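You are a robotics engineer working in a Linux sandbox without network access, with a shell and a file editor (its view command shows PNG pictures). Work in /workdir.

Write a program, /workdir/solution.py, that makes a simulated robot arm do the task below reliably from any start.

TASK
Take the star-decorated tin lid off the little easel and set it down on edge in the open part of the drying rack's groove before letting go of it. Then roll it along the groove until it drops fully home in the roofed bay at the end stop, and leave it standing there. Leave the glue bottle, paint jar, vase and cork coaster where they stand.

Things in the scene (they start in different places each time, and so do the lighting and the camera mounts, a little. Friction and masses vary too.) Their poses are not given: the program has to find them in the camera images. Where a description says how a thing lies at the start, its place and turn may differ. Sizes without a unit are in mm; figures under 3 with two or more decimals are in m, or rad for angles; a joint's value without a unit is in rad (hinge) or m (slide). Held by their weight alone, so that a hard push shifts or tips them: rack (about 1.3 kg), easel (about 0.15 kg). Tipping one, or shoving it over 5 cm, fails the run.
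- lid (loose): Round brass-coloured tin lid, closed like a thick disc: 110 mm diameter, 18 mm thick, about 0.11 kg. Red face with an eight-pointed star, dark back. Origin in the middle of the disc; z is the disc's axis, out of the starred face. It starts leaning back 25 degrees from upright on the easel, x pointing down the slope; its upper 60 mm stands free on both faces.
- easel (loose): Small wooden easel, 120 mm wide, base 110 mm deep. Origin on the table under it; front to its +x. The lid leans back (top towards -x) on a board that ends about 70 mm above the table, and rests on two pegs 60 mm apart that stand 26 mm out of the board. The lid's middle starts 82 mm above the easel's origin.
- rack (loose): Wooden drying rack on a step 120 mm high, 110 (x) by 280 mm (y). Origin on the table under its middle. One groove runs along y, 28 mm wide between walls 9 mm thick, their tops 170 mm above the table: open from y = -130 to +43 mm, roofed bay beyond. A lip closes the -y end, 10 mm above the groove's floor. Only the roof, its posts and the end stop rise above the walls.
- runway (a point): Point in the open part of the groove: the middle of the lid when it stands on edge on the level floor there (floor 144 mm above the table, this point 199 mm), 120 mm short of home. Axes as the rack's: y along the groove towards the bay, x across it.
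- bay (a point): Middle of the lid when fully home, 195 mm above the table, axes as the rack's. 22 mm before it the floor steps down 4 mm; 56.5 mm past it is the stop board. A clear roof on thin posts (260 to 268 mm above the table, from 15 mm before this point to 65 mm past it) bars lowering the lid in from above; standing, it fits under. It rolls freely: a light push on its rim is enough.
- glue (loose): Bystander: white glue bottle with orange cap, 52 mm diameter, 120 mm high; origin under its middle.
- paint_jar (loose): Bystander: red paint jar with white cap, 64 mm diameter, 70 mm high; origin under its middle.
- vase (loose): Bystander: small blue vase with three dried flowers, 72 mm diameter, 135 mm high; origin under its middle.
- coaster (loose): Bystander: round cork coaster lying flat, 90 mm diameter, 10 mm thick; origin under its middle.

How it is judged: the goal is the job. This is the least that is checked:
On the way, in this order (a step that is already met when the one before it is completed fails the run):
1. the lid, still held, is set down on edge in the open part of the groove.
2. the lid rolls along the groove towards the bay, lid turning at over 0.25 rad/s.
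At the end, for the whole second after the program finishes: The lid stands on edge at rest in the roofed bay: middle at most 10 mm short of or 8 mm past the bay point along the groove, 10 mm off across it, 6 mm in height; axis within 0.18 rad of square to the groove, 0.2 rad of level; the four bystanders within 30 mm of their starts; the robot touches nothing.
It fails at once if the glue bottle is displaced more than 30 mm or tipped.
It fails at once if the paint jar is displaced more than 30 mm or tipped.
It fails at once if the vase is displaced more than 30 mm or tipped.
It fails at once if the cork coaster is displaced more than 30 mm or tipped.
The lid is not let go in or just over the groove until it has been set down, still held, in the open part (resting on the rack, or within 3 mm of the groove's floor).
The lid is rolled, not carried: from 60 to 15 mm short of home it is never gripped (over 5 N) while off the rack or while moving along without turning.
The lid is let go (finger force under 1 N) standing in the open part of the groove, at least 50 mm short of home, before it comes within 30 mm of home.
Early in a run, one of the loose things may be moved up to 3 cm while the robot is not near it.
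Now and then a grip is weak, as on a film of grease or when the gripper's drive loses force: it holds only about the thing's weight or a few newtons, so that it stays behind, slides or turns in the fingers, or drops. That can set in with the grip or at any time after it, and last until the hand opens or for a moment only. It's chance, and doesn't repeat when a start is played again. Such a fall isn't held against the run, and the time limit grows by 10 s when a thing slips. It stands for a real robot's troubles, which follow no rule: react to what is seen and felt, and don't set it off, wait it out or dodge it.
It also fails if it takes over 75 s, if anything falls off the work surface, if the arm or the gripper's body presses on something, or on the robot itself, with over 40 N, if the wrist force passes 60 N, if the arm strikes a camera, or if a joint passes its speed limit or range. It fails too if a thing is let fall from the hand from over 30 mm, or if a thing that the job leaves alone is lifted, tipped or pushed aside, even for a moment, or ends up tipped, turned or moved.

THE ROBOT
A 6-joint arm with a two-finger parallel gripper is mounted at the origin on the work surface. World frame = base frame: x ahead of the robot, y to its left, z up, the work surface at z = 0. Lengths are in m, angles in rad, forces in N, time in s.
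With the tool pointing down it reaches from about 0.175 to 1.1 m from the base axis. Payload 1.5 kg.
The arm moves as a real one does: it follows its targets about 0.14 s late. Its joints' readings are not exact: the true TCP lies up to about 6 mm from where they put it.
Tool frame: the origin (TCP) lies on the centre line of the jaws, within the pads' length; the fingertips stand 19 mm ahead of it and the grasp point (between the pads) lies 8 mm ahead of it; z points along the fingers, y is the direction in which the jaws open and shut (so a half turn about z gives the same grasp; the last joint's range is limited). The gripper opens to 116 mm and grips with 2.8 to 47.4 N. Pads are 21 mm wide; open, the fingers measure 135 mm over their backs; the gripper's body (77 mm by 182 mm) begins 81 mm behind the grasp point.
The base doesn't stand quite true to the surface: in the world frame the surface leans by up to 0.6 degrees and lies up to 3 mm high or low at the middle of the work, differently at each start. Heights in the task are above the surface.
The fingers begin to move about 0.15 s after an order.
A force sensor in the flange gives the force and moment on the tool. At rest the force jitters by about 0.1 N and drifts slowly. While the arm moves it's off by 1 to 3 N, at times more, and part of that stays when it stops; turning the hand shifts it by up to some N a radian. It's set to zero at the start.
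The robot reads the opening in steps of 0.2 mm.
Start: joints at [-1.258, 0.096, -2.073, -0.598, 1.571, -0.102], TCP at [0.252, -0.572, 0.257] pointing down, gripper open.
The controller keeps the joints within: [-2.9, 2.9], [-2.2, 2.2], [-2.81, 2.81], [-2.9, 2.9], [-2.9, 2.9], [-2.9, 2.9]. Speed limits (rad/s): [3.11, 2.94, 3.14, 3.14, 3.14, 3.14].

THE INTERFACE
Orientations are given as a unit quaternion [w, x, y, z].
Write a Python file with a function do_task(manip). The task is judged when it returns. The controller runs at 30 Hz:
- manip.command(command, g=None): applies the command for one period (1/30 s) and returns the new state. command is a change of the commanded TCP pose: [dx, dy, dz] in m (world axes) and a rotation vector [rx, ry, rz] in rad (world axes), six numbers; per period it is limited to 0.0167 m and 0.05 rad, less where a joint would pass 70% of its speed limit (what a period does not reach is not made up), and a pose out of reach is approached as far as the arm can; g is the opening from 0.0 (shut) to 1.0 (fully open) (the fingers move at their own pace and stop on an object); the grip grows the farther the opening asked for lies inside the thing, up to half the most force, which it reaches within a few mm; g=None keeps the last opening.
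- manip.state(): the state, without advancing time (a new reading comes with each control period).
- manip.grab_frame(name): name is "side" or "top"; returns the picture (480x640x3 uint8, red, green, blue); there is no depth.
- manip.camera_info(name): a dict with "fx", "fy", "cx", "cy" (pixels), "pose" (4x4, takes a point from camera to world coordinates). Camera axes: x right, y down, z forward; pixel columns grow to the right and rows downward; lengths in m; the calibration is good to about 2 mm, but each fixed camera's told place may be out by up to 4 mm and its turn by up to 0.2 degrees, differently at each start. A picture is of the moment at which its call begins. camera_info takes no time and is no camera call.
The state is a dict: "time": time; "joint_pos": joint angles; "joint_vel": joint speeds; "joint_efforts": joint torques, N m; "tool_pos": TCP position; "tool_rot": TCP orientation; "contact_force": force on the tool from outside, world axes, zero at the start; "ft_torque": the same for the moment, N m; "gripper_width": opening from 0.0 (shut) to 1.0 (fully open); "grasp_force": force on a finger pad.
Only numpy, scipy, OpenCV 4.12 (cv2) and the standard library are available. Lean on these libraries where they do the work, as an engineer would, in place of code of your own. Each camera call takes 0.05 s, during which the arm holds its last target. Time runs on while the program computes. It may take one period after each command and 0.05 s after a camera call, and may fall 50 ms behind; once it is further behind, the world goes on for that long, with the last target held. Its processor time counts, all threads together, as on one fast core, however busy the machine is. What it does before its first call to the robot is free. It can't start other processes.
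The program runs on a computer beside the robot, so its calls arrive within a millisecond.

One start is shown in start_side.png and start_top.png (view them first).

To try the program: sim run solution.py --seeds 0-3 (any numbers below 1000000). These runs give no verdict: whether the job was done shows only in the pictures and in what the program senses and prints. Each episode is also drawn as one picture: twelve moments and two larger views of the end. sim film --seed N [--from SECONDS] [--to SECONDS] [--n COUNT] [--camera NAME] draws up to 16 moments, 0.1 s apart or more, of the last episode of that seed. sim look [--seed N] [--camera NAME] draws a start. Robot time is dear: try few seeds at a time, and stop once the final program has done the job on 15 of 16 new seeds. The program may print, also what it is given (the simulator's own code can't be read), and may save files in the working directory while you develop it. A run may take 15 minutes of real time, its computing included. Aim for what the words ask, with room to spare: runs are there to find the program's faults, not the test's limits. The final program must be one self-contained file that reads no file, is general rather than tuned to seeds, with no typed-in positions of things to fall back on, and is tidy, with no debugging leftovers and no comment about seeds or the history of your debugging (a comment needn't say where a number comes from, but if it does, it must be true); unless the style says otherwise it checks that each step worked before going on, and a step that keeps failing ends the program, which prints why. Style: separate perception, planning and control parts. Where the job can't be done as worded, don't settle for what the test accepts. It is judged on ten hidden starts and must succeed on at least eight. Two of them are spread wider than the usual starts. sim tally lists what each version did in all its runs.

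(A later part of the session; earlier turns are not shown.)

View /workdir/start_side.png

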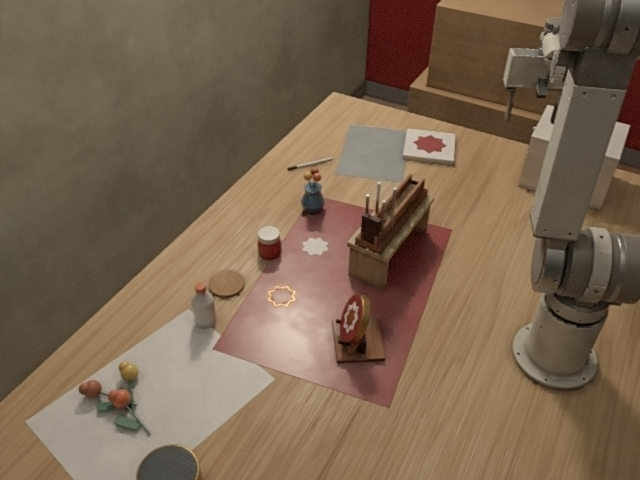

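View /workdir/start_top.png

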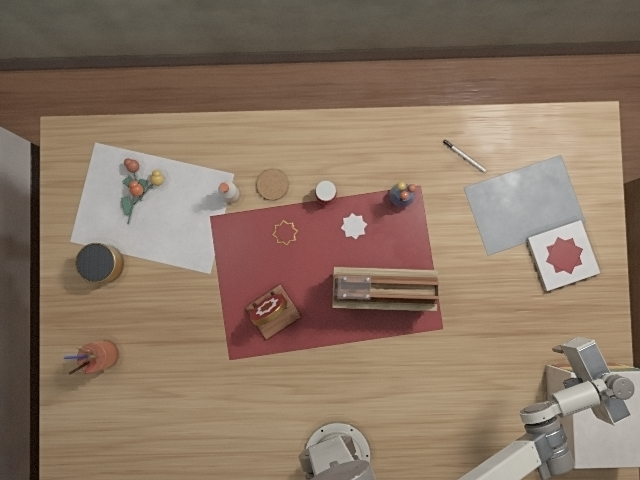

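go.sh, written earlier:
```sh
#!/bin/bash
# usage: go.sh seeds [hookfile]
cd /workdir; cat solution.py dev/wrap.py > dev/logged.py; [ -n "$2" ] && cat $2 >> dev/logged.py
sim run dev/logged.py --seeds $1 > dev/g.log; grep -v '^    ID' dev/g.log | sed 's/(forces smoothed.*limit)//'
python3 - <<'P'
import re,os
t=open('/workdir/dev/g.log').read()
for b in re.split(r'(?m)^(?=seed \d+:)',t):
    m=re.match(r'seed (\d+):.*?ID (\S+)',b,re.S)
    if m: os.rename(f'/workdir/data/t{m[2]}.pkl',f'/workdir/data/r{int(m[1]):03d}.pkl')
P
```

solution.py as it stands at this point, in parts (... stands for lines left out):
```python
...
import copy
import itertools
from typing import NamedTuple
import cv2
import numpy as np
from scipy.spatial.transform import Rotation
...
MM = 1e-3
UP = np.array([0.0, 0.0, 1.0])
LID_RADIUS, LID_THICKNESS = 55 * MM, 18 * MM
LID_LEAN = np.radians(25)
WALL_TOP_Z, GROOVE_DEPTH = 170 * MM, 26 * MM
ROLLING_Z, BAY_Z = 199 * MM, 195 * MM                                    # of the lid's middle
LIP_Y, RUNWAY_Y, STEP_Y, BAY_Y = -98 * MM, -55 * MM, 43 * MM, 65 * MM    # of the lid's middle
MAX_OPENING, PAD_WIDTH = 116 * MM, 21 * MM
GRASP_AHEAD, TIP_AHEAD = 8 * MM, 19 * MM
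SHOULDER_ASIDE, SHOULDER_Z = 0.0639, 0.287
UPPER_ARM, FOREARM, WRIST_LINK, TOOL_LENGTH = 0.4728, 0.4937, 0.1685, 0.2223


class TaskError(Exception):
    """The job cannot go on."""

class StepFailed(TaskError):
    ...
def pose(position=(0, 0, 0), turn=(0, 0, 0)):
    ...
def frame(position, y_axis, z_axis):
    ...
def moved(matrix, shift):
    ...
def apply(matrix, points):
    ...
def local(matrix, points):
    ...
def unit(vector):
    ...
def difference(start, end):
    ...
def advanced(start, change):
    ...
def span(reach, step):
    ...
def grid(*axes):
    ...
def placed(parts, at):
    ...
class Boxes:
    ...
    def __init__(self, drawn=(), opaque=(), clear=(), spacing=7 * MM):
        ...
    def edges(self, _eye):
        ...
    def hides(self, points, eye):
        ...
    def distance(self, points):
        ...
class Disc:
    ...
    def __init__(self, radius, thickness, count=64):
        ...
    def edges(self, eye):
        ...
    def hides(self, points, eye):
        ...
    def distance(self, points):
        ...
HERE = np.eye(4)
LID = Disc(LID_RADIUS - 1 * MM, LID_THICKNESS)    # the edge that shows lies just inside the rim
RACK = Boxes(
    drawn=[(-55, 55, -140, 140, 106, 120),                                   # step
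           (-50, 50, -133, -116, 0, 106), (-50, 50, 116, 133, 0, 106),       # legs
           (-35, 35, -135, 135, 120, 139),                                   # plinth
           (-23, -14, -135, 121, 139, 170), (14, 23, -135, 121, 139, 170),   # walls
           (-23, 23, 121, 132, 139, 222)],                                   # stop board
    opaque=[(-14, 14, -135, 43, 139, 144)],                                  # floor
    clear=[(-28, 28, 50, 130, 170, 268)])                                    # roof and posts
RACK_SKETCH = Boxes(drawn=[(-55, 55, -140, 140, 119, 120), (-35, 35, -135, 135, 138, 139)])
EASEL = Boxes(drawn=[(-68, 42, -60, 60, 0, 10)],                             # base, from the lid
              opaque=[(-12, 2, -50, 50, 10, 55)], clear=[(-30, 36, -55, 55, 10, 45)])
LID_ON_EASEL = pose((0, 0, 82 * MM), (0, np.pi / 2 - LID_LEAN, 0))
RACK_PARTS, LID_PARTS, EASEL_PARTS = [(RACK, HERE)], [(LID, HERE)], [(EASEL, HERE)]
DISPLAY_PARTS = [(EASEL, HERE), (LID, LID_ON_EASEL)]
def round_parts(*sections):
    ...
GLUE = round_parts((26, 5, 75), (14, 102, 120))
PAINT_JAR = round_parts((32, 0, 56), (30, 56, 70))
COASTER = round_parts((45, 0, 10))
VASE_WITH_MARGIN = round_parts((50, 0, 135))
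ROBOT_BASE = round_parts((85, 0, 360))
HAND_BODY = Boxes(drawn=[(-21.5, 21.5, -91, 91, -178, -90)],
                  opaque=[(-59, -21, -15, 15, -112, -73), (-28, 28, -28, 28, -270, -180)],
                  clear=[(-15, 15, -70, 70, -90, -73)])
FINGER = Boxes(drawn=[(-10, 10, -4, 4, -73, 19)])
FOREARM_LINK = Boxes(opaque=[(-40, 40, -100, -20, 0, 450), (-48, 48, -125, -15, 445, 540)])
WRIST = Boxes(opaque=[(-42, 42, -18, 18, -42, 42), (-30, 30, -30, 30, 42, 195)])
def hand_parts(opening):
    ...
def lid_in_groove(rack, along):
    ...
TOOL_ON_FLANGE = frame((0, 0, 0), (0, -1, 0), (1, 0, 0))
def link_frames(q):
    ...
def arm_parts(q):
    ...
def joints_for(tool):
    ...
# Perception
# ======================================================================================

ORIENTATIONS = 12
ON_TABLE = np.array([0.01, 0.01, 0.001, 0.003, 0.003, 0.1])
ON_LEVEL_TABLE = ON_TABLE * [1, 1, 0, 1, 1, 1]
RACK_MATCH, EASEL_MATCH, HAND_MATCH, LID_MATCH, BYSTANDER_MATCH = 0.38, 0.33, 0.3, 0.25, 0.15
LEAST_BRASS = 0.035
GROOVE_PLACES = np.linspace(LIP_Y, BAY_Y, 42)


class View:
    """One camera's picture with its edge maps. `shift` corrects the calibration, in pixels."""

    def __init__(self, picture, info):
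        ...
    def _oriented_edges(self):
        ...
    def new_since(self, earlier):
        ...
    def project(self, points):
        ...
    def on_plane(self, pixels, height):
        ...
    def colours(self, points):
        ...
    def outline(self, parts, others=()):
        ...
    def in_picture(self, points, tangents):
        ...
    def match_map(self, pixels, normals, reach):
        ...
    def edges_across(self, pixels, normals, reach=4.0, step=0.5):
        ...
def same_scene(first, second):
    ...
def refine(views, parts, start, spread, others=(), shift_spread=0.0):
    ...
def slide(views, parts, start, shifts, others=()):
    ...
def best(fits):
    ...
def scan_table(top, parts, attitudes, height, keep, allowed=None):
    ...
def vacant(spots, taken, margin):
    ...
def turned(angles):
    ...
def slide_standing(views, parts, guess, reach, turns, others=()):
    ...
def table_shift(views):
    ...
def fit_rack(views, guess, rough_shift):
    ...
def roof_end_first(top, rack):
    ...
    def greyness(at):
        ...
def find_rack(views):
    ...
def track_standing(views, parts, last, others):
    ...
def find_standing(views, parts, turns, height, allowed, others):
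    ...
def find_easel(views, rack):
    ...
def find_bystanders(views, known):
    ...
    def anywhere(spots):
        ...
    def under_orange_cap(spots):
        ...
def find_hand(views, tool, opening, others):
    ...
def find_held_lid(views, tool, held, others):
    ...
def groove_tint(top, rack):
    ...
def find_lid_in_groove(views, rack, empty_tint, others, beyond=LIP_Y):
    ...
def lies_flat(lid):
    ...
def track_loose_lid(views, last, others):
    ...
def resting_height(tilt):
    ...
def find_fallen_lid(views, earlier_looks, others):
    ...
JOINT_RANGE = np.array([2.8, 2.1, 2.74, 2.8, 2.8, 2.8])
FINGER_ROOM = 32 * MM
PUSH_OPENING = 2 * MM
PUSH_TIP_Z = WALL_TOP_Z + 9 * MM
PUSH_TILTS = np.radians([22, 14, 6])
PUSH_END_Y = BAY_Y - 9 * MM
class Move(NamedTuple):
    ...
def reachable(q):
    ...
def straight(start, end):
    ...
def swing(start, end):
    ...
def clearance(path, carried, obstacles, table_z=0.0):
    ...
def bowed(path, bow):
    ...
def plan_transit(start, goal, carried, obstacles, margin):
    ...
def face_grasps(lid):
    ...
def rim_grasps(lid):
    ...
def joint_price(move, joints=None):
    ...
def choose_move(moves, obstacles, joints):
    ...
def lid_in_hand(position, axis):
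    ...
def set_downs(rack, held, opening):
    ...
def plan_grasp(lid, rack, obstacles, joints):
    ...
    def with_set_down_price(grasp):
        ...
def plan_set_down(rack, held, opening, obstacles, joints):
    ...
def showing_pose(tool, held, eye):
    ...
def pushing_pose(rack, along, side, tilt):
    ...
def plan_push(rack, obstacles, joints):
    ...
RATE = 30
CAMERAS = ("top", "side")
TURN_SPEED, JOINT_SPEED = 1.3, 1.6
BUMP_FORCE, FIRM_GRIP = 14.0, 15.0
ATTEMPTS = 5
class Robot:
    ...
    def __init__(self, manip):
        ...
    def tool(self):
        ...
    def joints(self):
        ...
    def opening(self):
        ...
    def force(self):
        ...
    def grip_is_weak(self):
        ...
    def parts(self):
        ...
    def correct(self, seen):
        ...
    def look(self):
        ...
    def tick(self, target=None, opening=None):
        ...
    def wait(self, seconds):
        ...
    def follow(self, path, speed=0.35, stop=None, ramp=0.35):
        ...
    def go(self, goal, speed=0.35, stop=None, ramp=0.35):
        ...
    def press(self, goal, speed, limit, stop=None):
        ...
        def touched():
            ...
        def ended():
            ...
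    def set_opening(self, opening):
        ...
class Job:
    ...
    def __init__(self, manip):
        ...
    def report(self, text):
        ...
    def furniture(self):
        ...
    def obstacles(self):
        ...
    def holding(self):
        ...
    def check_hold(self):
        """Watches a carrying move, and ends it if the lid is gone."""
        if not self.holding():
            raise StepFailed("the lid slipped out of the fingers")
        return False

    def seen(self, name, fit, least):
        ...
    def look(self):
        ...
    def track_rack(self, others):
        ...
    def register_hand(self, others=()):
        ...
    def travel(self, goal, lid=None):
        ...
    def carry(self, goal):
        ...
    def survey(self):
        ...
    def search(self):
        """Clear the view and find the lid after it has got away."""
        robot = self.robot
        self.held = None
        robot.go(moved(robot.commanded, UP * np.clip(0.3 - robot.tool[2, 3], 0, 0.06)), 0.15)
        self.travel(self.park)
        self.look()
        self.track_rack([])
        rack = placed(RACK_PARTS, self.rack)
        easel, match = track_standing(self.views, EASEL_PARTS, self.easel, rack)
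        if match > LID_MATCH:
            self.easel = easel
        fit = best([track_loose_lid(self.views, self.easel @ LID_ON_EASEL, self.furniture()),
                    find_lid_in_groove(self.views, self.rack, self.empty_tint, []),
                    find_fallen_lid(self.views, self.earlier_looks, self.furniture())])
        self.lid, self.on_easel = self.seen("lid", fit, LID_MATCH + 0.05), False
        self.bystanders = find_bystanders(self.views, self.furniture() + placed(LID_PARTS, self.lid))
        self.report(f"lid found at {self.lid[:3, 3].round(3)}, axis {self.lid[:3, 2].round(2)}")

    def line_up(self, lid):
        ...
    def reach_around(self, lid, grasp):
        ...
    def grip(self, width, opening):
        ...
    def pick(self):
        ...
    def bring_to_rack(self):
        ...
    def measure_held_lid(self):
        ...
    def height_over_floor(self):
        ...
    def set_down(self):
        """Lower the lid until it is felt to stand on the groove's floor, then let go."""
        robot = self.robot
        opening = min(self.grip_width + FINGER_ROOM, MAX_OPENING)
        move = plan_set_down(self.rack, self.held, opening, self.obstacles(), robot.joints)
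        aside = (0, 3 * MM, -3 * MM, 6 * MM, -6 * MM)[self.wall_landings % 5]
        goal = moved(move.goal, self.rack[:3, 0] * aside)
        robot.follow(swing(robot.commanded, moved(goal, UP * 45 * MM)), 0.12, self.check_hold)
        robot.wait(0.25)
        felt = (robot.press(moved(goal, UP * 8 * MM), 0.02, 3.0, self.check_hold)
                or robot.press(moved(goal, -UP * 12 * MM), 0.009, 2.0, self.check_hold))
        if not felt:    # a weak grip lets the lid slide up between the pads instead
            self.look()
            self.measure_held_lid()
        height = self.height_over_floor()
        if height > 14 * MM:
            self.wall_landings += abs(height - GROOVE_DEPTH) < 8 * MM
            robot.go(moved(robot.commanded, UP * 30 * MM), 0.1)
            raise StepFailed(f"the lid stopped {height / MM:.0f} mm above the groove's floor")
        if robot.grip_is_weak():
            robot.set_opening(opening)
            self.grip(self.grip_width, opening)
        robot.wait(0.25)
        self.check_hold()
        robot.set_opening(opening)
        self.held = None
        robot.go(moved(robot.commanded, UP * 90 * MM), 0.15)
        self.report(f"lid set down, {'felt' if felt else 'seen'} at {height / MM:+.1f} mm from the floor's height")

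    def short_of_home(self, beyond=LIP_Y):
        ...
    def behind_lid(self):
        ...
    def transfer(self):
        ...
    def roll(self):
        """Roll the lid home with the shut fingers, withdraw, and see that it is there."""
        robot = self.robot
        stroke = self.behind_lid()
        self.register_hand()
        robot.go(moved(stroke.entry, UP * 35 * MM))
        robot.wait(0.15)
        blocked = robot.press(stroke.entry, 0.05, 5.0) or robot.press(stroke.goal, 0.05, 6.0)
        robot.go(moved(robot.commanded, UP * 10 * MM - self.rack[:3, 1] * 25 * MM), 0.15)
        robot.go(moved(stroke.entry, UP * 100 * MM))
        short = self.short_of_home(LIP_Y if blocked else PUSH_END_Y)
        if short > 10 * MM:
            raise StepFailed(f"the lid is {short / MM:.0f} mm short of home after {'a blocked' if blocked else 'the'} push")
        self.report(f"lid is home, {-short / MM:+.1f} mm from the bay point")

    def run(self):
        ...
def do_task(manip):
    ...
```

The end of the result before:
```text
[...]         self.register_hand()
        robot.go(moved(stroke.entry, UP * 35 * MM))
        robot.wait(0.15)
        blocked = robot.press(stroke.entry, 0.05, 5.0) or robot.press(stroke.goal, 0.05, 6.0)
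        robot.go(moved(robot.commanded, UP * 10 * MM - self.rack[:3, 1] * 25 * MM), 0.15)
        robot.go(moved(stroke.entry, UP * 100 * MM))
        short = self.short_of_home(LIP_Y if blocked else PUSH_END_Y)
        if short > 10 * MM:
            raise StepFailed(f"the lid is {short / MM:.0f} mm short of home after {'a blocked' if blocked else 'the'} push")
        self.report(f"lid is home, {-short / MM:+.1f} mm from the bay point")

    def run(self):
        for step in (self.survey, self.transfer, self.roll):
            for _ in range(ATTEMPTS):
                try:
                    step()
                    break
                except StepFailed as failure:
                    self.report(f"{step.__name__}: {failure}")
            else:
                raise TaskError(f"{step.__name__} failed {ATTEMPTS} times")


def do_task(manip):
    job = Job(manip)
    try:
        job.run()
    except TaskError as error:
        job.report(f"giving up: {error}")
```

```bash
cd /workdir && cp solution.py dev/solution_before_tidy.py && python3 - <<'EOF'
s = open('solution.py').read()
def rep(a, b):
    global s
    assert s.count(a) == 1, a
    s = s.replace(a, b)
rep('''            raise StepFailed(f"the lid is {short / MM:.0f} mm short of home after {'a blocked' if blocked else 'the'} push")
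        self.report(f"lid is home, {-short / MM:+.1f} mm from the bay point")
''', '''            raise StepFailed(f"the lid is {short / MM:.0f} mm short of home" + " and will not move" * blocked)
        self.report("lid is home")
''')
rep('''        if robot.grip_is_weak():
            robot.set_opening(opening)
            self.grip(self.grip_width, opening)
        robot.wait(0.25)
        self.check_hold()
        robot.set_opening(opening)
        self.held = None
        robot.go(moved(robot.commanded, UP * 90 * MM), 0.15)
''', '''        if robot.grip_is_weak():
            robot.set_opening(opening)
            if not self.grip(self.grip_width, opening):
                self.held = None
                raise StepFailed("could not take hold of the lid again")
        robot.wait(0.25)
        self.check_hold()
        robot.set_opening(opening)
        self.held = None
        robot.go(moved(robot.commanded, UP * 90 * MM), 0.15)
''')
rep('"""Watches a carrying move, and ends it if the lid is gone."""', '"""Fail the step if the lid is gone. Also serves as the `stop` of a carrying move."""')
rep('LEAST_BRASS = 0.035', 'LOST_LID_MATCH, LEAST_BRASS = 0.3, 0.035')
rep('LID_MATCH + 0.05', 'LOST_LID_MATCH')
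open('solution.py', 'w').write(s)
EOF
python3 -m py_compile solution.py && awk 'length>120{print FILENAME": "FNR}' solution.py; python3 - <<'EOF'
import ast,re
s=open('/workdir/solution.py').read()
t=ast.parse(s)
names=set()
for n in ast.walk(t):
    if isinstance(n,(ast.FunctionDef,ast.ClassDef)): names.add(n.name)
for n in t.body:
    if isinstance(n,ast.Assign):
        for x in ast.walk(n.targets[0]):
            if isinstance(x,ast.Name): names.add(x.id)
print([n for n in names if len(re.findall(r'\b'+n+r'\b',s))<2])
EOF
grep -n -i "seed\|debug\|todo" solution.py; sim run solution.py --seeds 100-103
```

```text
['do_task', 'GRASP_AHEAD']
seed 100: ran (30.11 s, 1.97 s of it while the program computed)
  peaks (forces smoothed over 0.04 s; joint_speed as a share of its limit): {'wrist_N': 5.76, 'joint_speed': 0.38}
  printed:
      1.1 s  rack at [0.422 0.269], lid at [ 0.458 -0.245]
      9.4 s  lid picked up
     19.9 s  lid set down, felt at -1.4 mm from the floor's height
     21.2 s  lid stands 119 mm short of home
     28.7 s  lid is home
seed 101: ran (31.64 s, 1.97 s of it while the program computed)
  peaks (forces smoothed over 0.04 s; joint_speed as a share of its limit): {'wrist_N': 4.69, 'joint_speed': 0.28}
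  printed:
      1.1 s  rack at [ 0.58  -0.199], lid at [0.488 0.204]
     10.7 s  lid picked up
     21.5 s  lid set down, felt at +1.7 mm from the floor's height
     22.7 s  lid stands 119 mm short of home
     30.3 s  lid is home
seed 102: ran (31.13 s, 2.03 s of it while the program computed)
  peaks (forces smoothed over 0.04 s; joint_speed as a share of its limit): {'wrist_N': 4.24, 'joint_speed': 0.35}
  printed:
      1.1 s  rack at [0.528 0.243], lid at [ 0.551 -0.067]
     10.0 s  lid picked up
     20.1 s  lid set down, felt at -2.0 mm from the floor's height
     22.2 s  lid stands 119 mm short of home
     29.8 s  lid is home
seed 103: ran (48.6 s, 3.5 s of it while the program computed)
  peaks (forces smoothed over 0.04 s; joint_speed as a share of its limit): {'wrist_N': 4.7, 'joint_speed': 0.33}
  printed:
      1.1 s  rack at [ 0.492 -0.209], lid at [0.393 0.212]
     12.2 s  transfer: the grip weakened, so the lid was put back
     16.8 s  lid found at [0.391 0.213 0.079], axis [0.89 0.16 0.42]
     26.8 s  lid picked up
     38.5 s  lid set down, felt at -4.5 mm from the floor's height
     39.7 s  lid stands 99 mm short of home
     47.2 s  lid is home
seed 100 drawn, picture: /workdir/pics/film_125_100.png
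seed 101 drawn, picture: /workdir/pics/film_125_101.png
seed 102 drawn, picture: /workdir/pics/film_125_102.png
seed 103 drawn, picture: /workdir/pics/film_125_103.png
4 run
```

View /workdir/pics/film_125_103.png

View /workdir/pics/film_125_100.png

```bash
cd /workdir && sim film --seed 103 --from 35 --to 41 --n 16 --camera side
```

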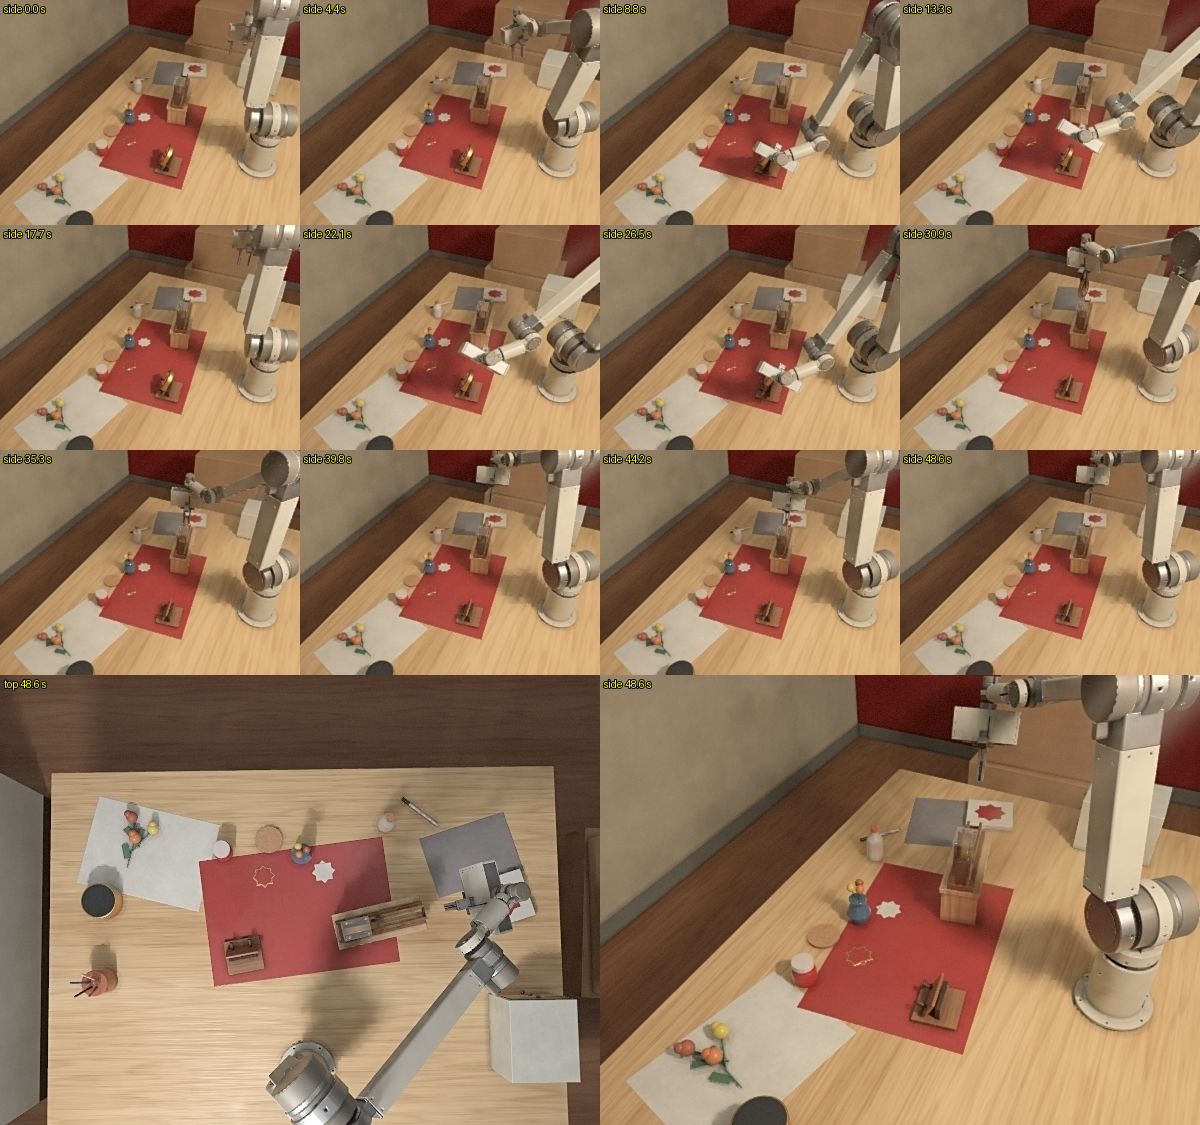

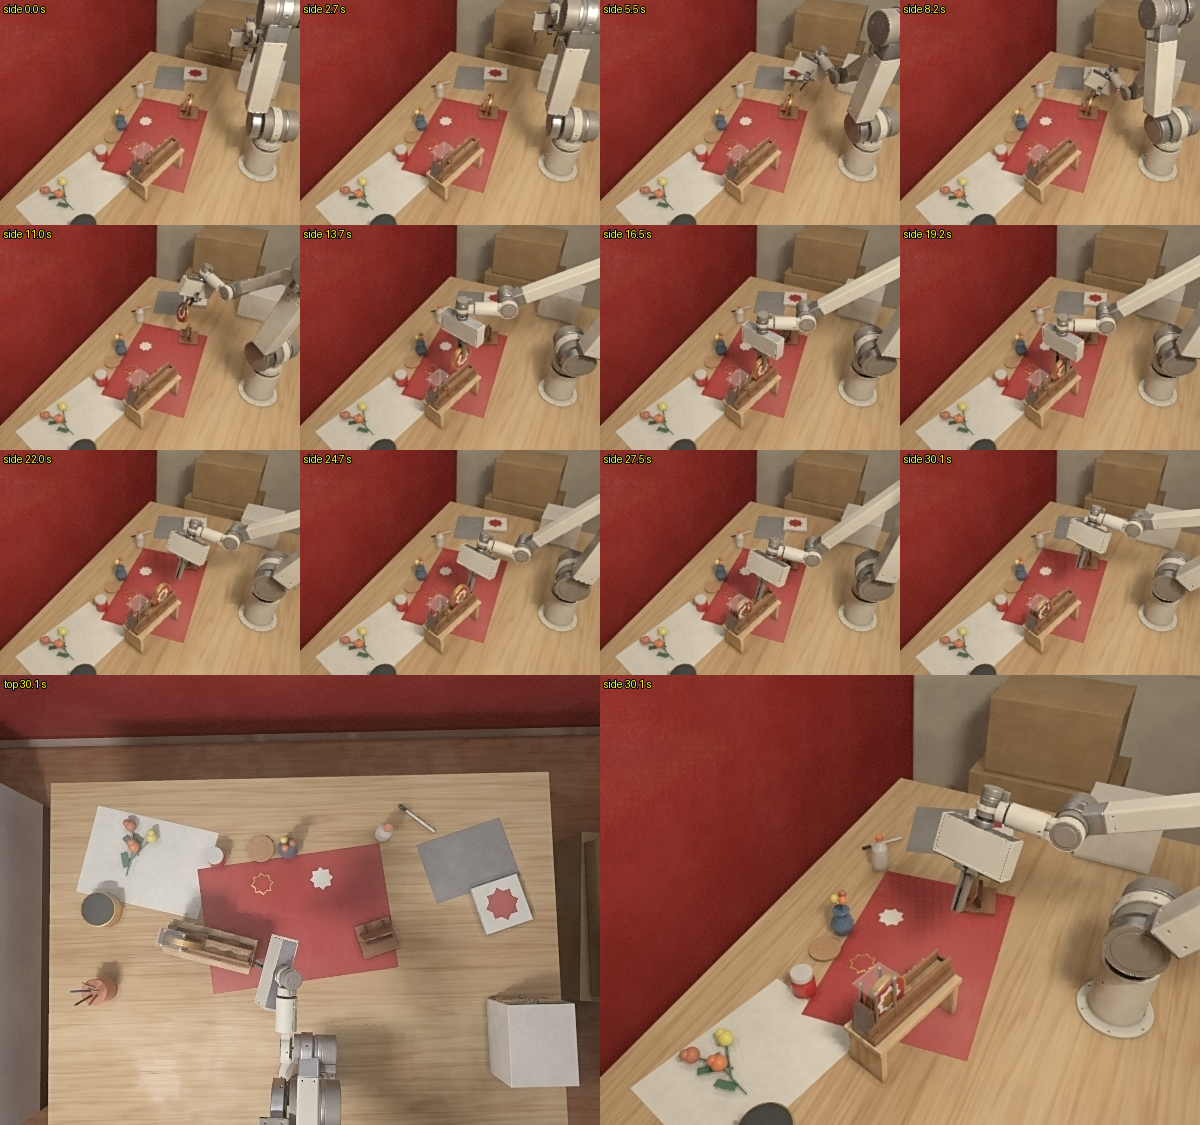

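```text
picture: /workdir/pics/part_2_103.png
```

View /workdir/pics/part_2_103.png

```bash
cd /workdir && sim film --seed 103 --from 36 --to 48 --n 16 --camera top; cat dev/go.sh; ls dev data | head -80
```

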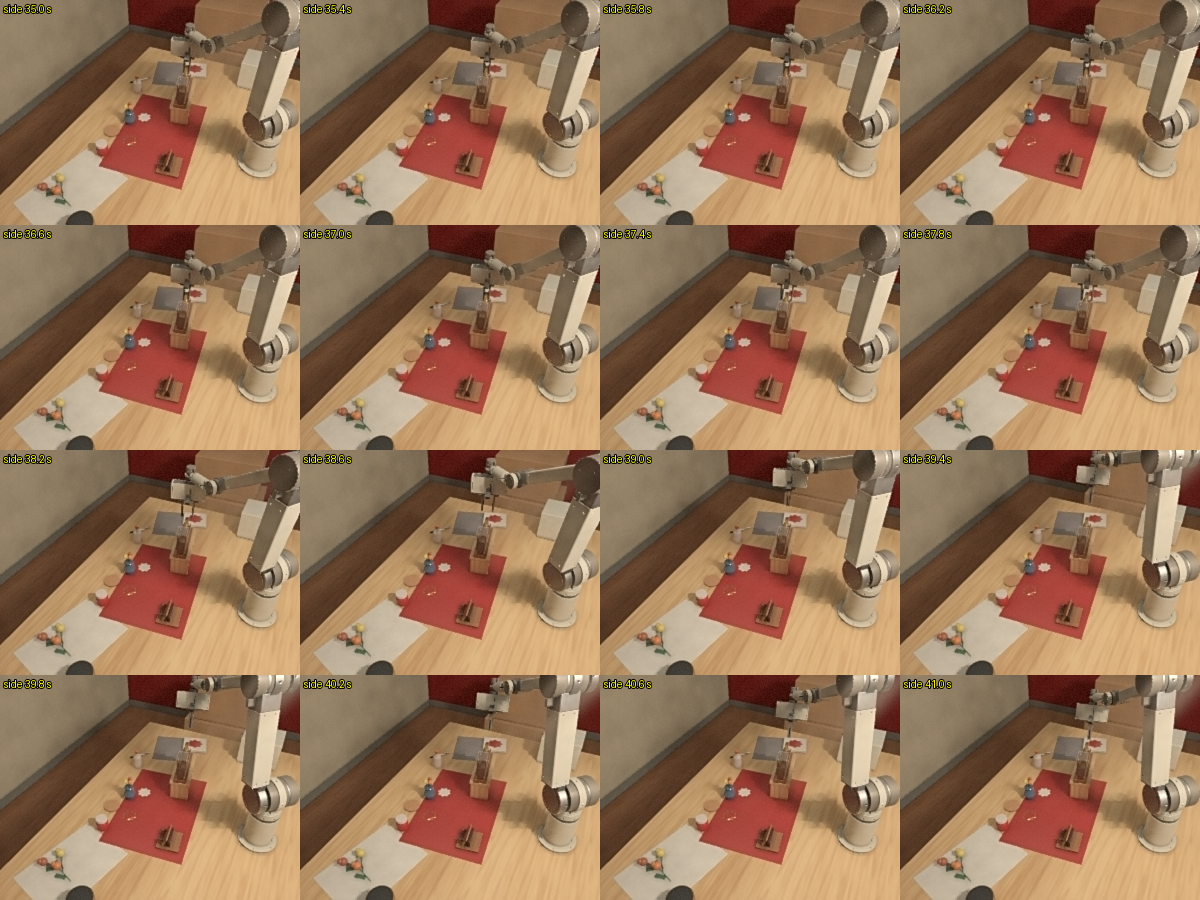

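```text
picture: /workdir/pics/part_3_103.png
#!/bin/bash
# usage: go.sh seeds [hookfile]
cd /workdir; cat solution.py dev/wrap.py > dev/logged.py; [ -n "$2" ] && cat $2 >> dev/logged.py
sim run dev/logged.py --seeds $1 > dev/g.log; grep -v '^    ID' dev/g.log | sed 's/(forces smoothed.*limit)//'
python3 - <<'P'
import re,os
t=open('/workdir/dev/g.log').read()
for b in re.split(r'(?m)^(?=seed \d+:)',t):
    m=re.match(r'seed (\d+):.*?ID (\S+)',b,re.S)
    if m: os.rename(f'/workdir/data/t{m[2]}.pkl',f'/workdir/data/r{int(m[1]):03d}.pkl')
P
data:
air.pkl
r000.pkl
r001.pkl
r002.pkl
r003.pkl
r004.pkl
r005.pkl
r006.pkl
r007.pkl
r008.pkl
r009.pkl
r010.pkl
r011.pkl
r012.pkl
r013.pkl
r014.pkl
r015.pkl
r016.pkl
r017.pkl
r018.pkl
r019.pkl
r020.pkl
r021.pkl
r022.pkl
res.pkl
s000.pkl
s001.pkl
s002.pkl
s003.pkl
s004.pkl
s005.pkl
s006.pkl
s007.pkl
s008.pkl
s009.pkl
s010.pkl
s011.pkl
s012.pkl
s013.pkl
s014.pkl
s015.pkl
s016.pkl
s017.pkl
s018.pkl
s019.pkl
s020.pkl
s021.pkl
s022.pkl
s023.pkl
s024.pkl
s025.pkl
s026.pkl
s027.pkl
s028.pkl
s029.pkl
s030.pkl
s031.pkl
s032.pkl
s033.pkl
s034.pkl
s035.pkl
s036.pkl
s037.pkl
s038.pkl
s039.pkl
s040.pkl
s041.pkl
s042.pkl
s043.pkl
s044.pkl
s045.pkl
s046.pkl
s047.pkl
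s048.pkl
s049.pkl
s050.pkl
s051.pkl
s052.pkl
s053.pkl
```

View /workdir/pics/part_3_103.png

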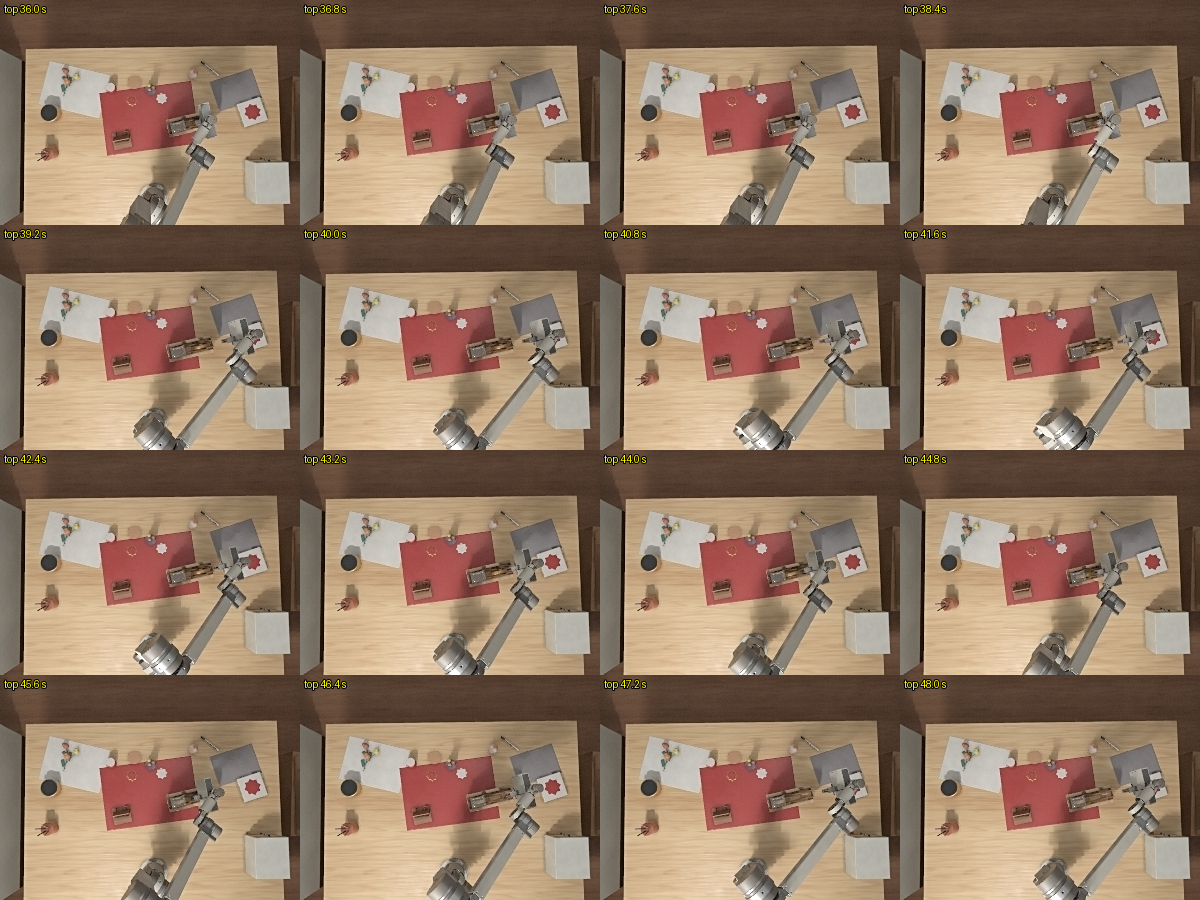

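```bash
cd /workdir && python3 - <<'EOF'
s = open('solution.py').read()
a='''MAX_OPENING, PAD_WIDTH = 116 * MM, 21 * MM
GRASP_AHEAD, TIP_AHEAD = 8 * MM, 19 * MM
'''
assert a in s
s = s.replace(a,'MAX_OPENING, PAD_WIDTH, TIP_AHEAD = 116 * MM, 21 * MM, 19 * MM\n')
open('solution.py', 'w').write(s)
EOF
md5sum solution.py; sim run solution.py --seeds 104-107 | tee dev/f1.log
```

```text
076e3d76911152d2ffa13d8d9ed1850b  solution.py
seed 104: ran (31.02 s, 2.02 s of it while the program computed)
  peaks (forces smoothed over 0.04 s; joint_speed as a share of its limit): {'wrist_N': 4.76, 'joint_speed': 0.32}
  printed:
      1.1 s  rack at [0.583 0.19 ], lid at [ 0.578 -0.209]
      9.8 s  lid picked up
     20.0 s  lid set down, felt at -2.1 mm from the floor's height
     22.1 s  lid stands 123 mm short of home
     29.7 s  lid is home
seed 105: ran (31.06 s, 1.93 s of it while the program computed)
  peaks (forces smoothed over 0.04 s; joint_speed as a share of its limit): {'wrist_N': 4.73, 'joint_speed': 0.31}
  printed:
      1.1 s  rack at [0.534 0.255], lid at [ 0.487 -0.154]
      9.5 s  lid picked up
     20.0 s  lid set down, felt at -1.6 mm from the floor's height
     22.1 s  lid stands 120 mm short of home
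     29.7 s  lid is home
seed 106: ran (33.12 s, 1.93 s of it while the program computed)
  peaks (forces smoothed over 0.04 s; joint_speed as a share of its limit): {'wrist_N': 6.31, 'joint_speed': 0.27}
  printed:
      1.1 s  rack at [ 0.516 -0.091], lid at [0.525 0.28 ]
     11.9 s  lid picked up
     23.0 s  lid set down, felt at -1.4 mm from the floor's height
     24.2 s  lid stands 119 mm short of home
     31.8 s  lid is home
seed 107: ran (30.67 s, 2.11 s of it while the program computed)
  peaks (forces smoothed over 0.04 s; joint_speed as a share of its limit): {'wrist_N': 5.43, 'joint_speed': 0.33}
  printed:
      1.1 s  rack at [0.442 0.078], lid at [ 0.544 -0.306]
      9.5 s  lid picked up
     19.6 s  lid set down, felt at -1.3 mm from the floor's height
     21.7 s  lid stands 123 mm short of home
     29.3 s  lid is home
seed 104 drawn, picture: /workdir/pics/film_129_104.png
seed 105 drawn, picture: /workdir/pics/film_129_105.png
seed 106 drawn, picture: /workdir/pics/film_129_106.png
seed 107 drawn, picture: /workdir/pics/film_129_107.png
4 run
```

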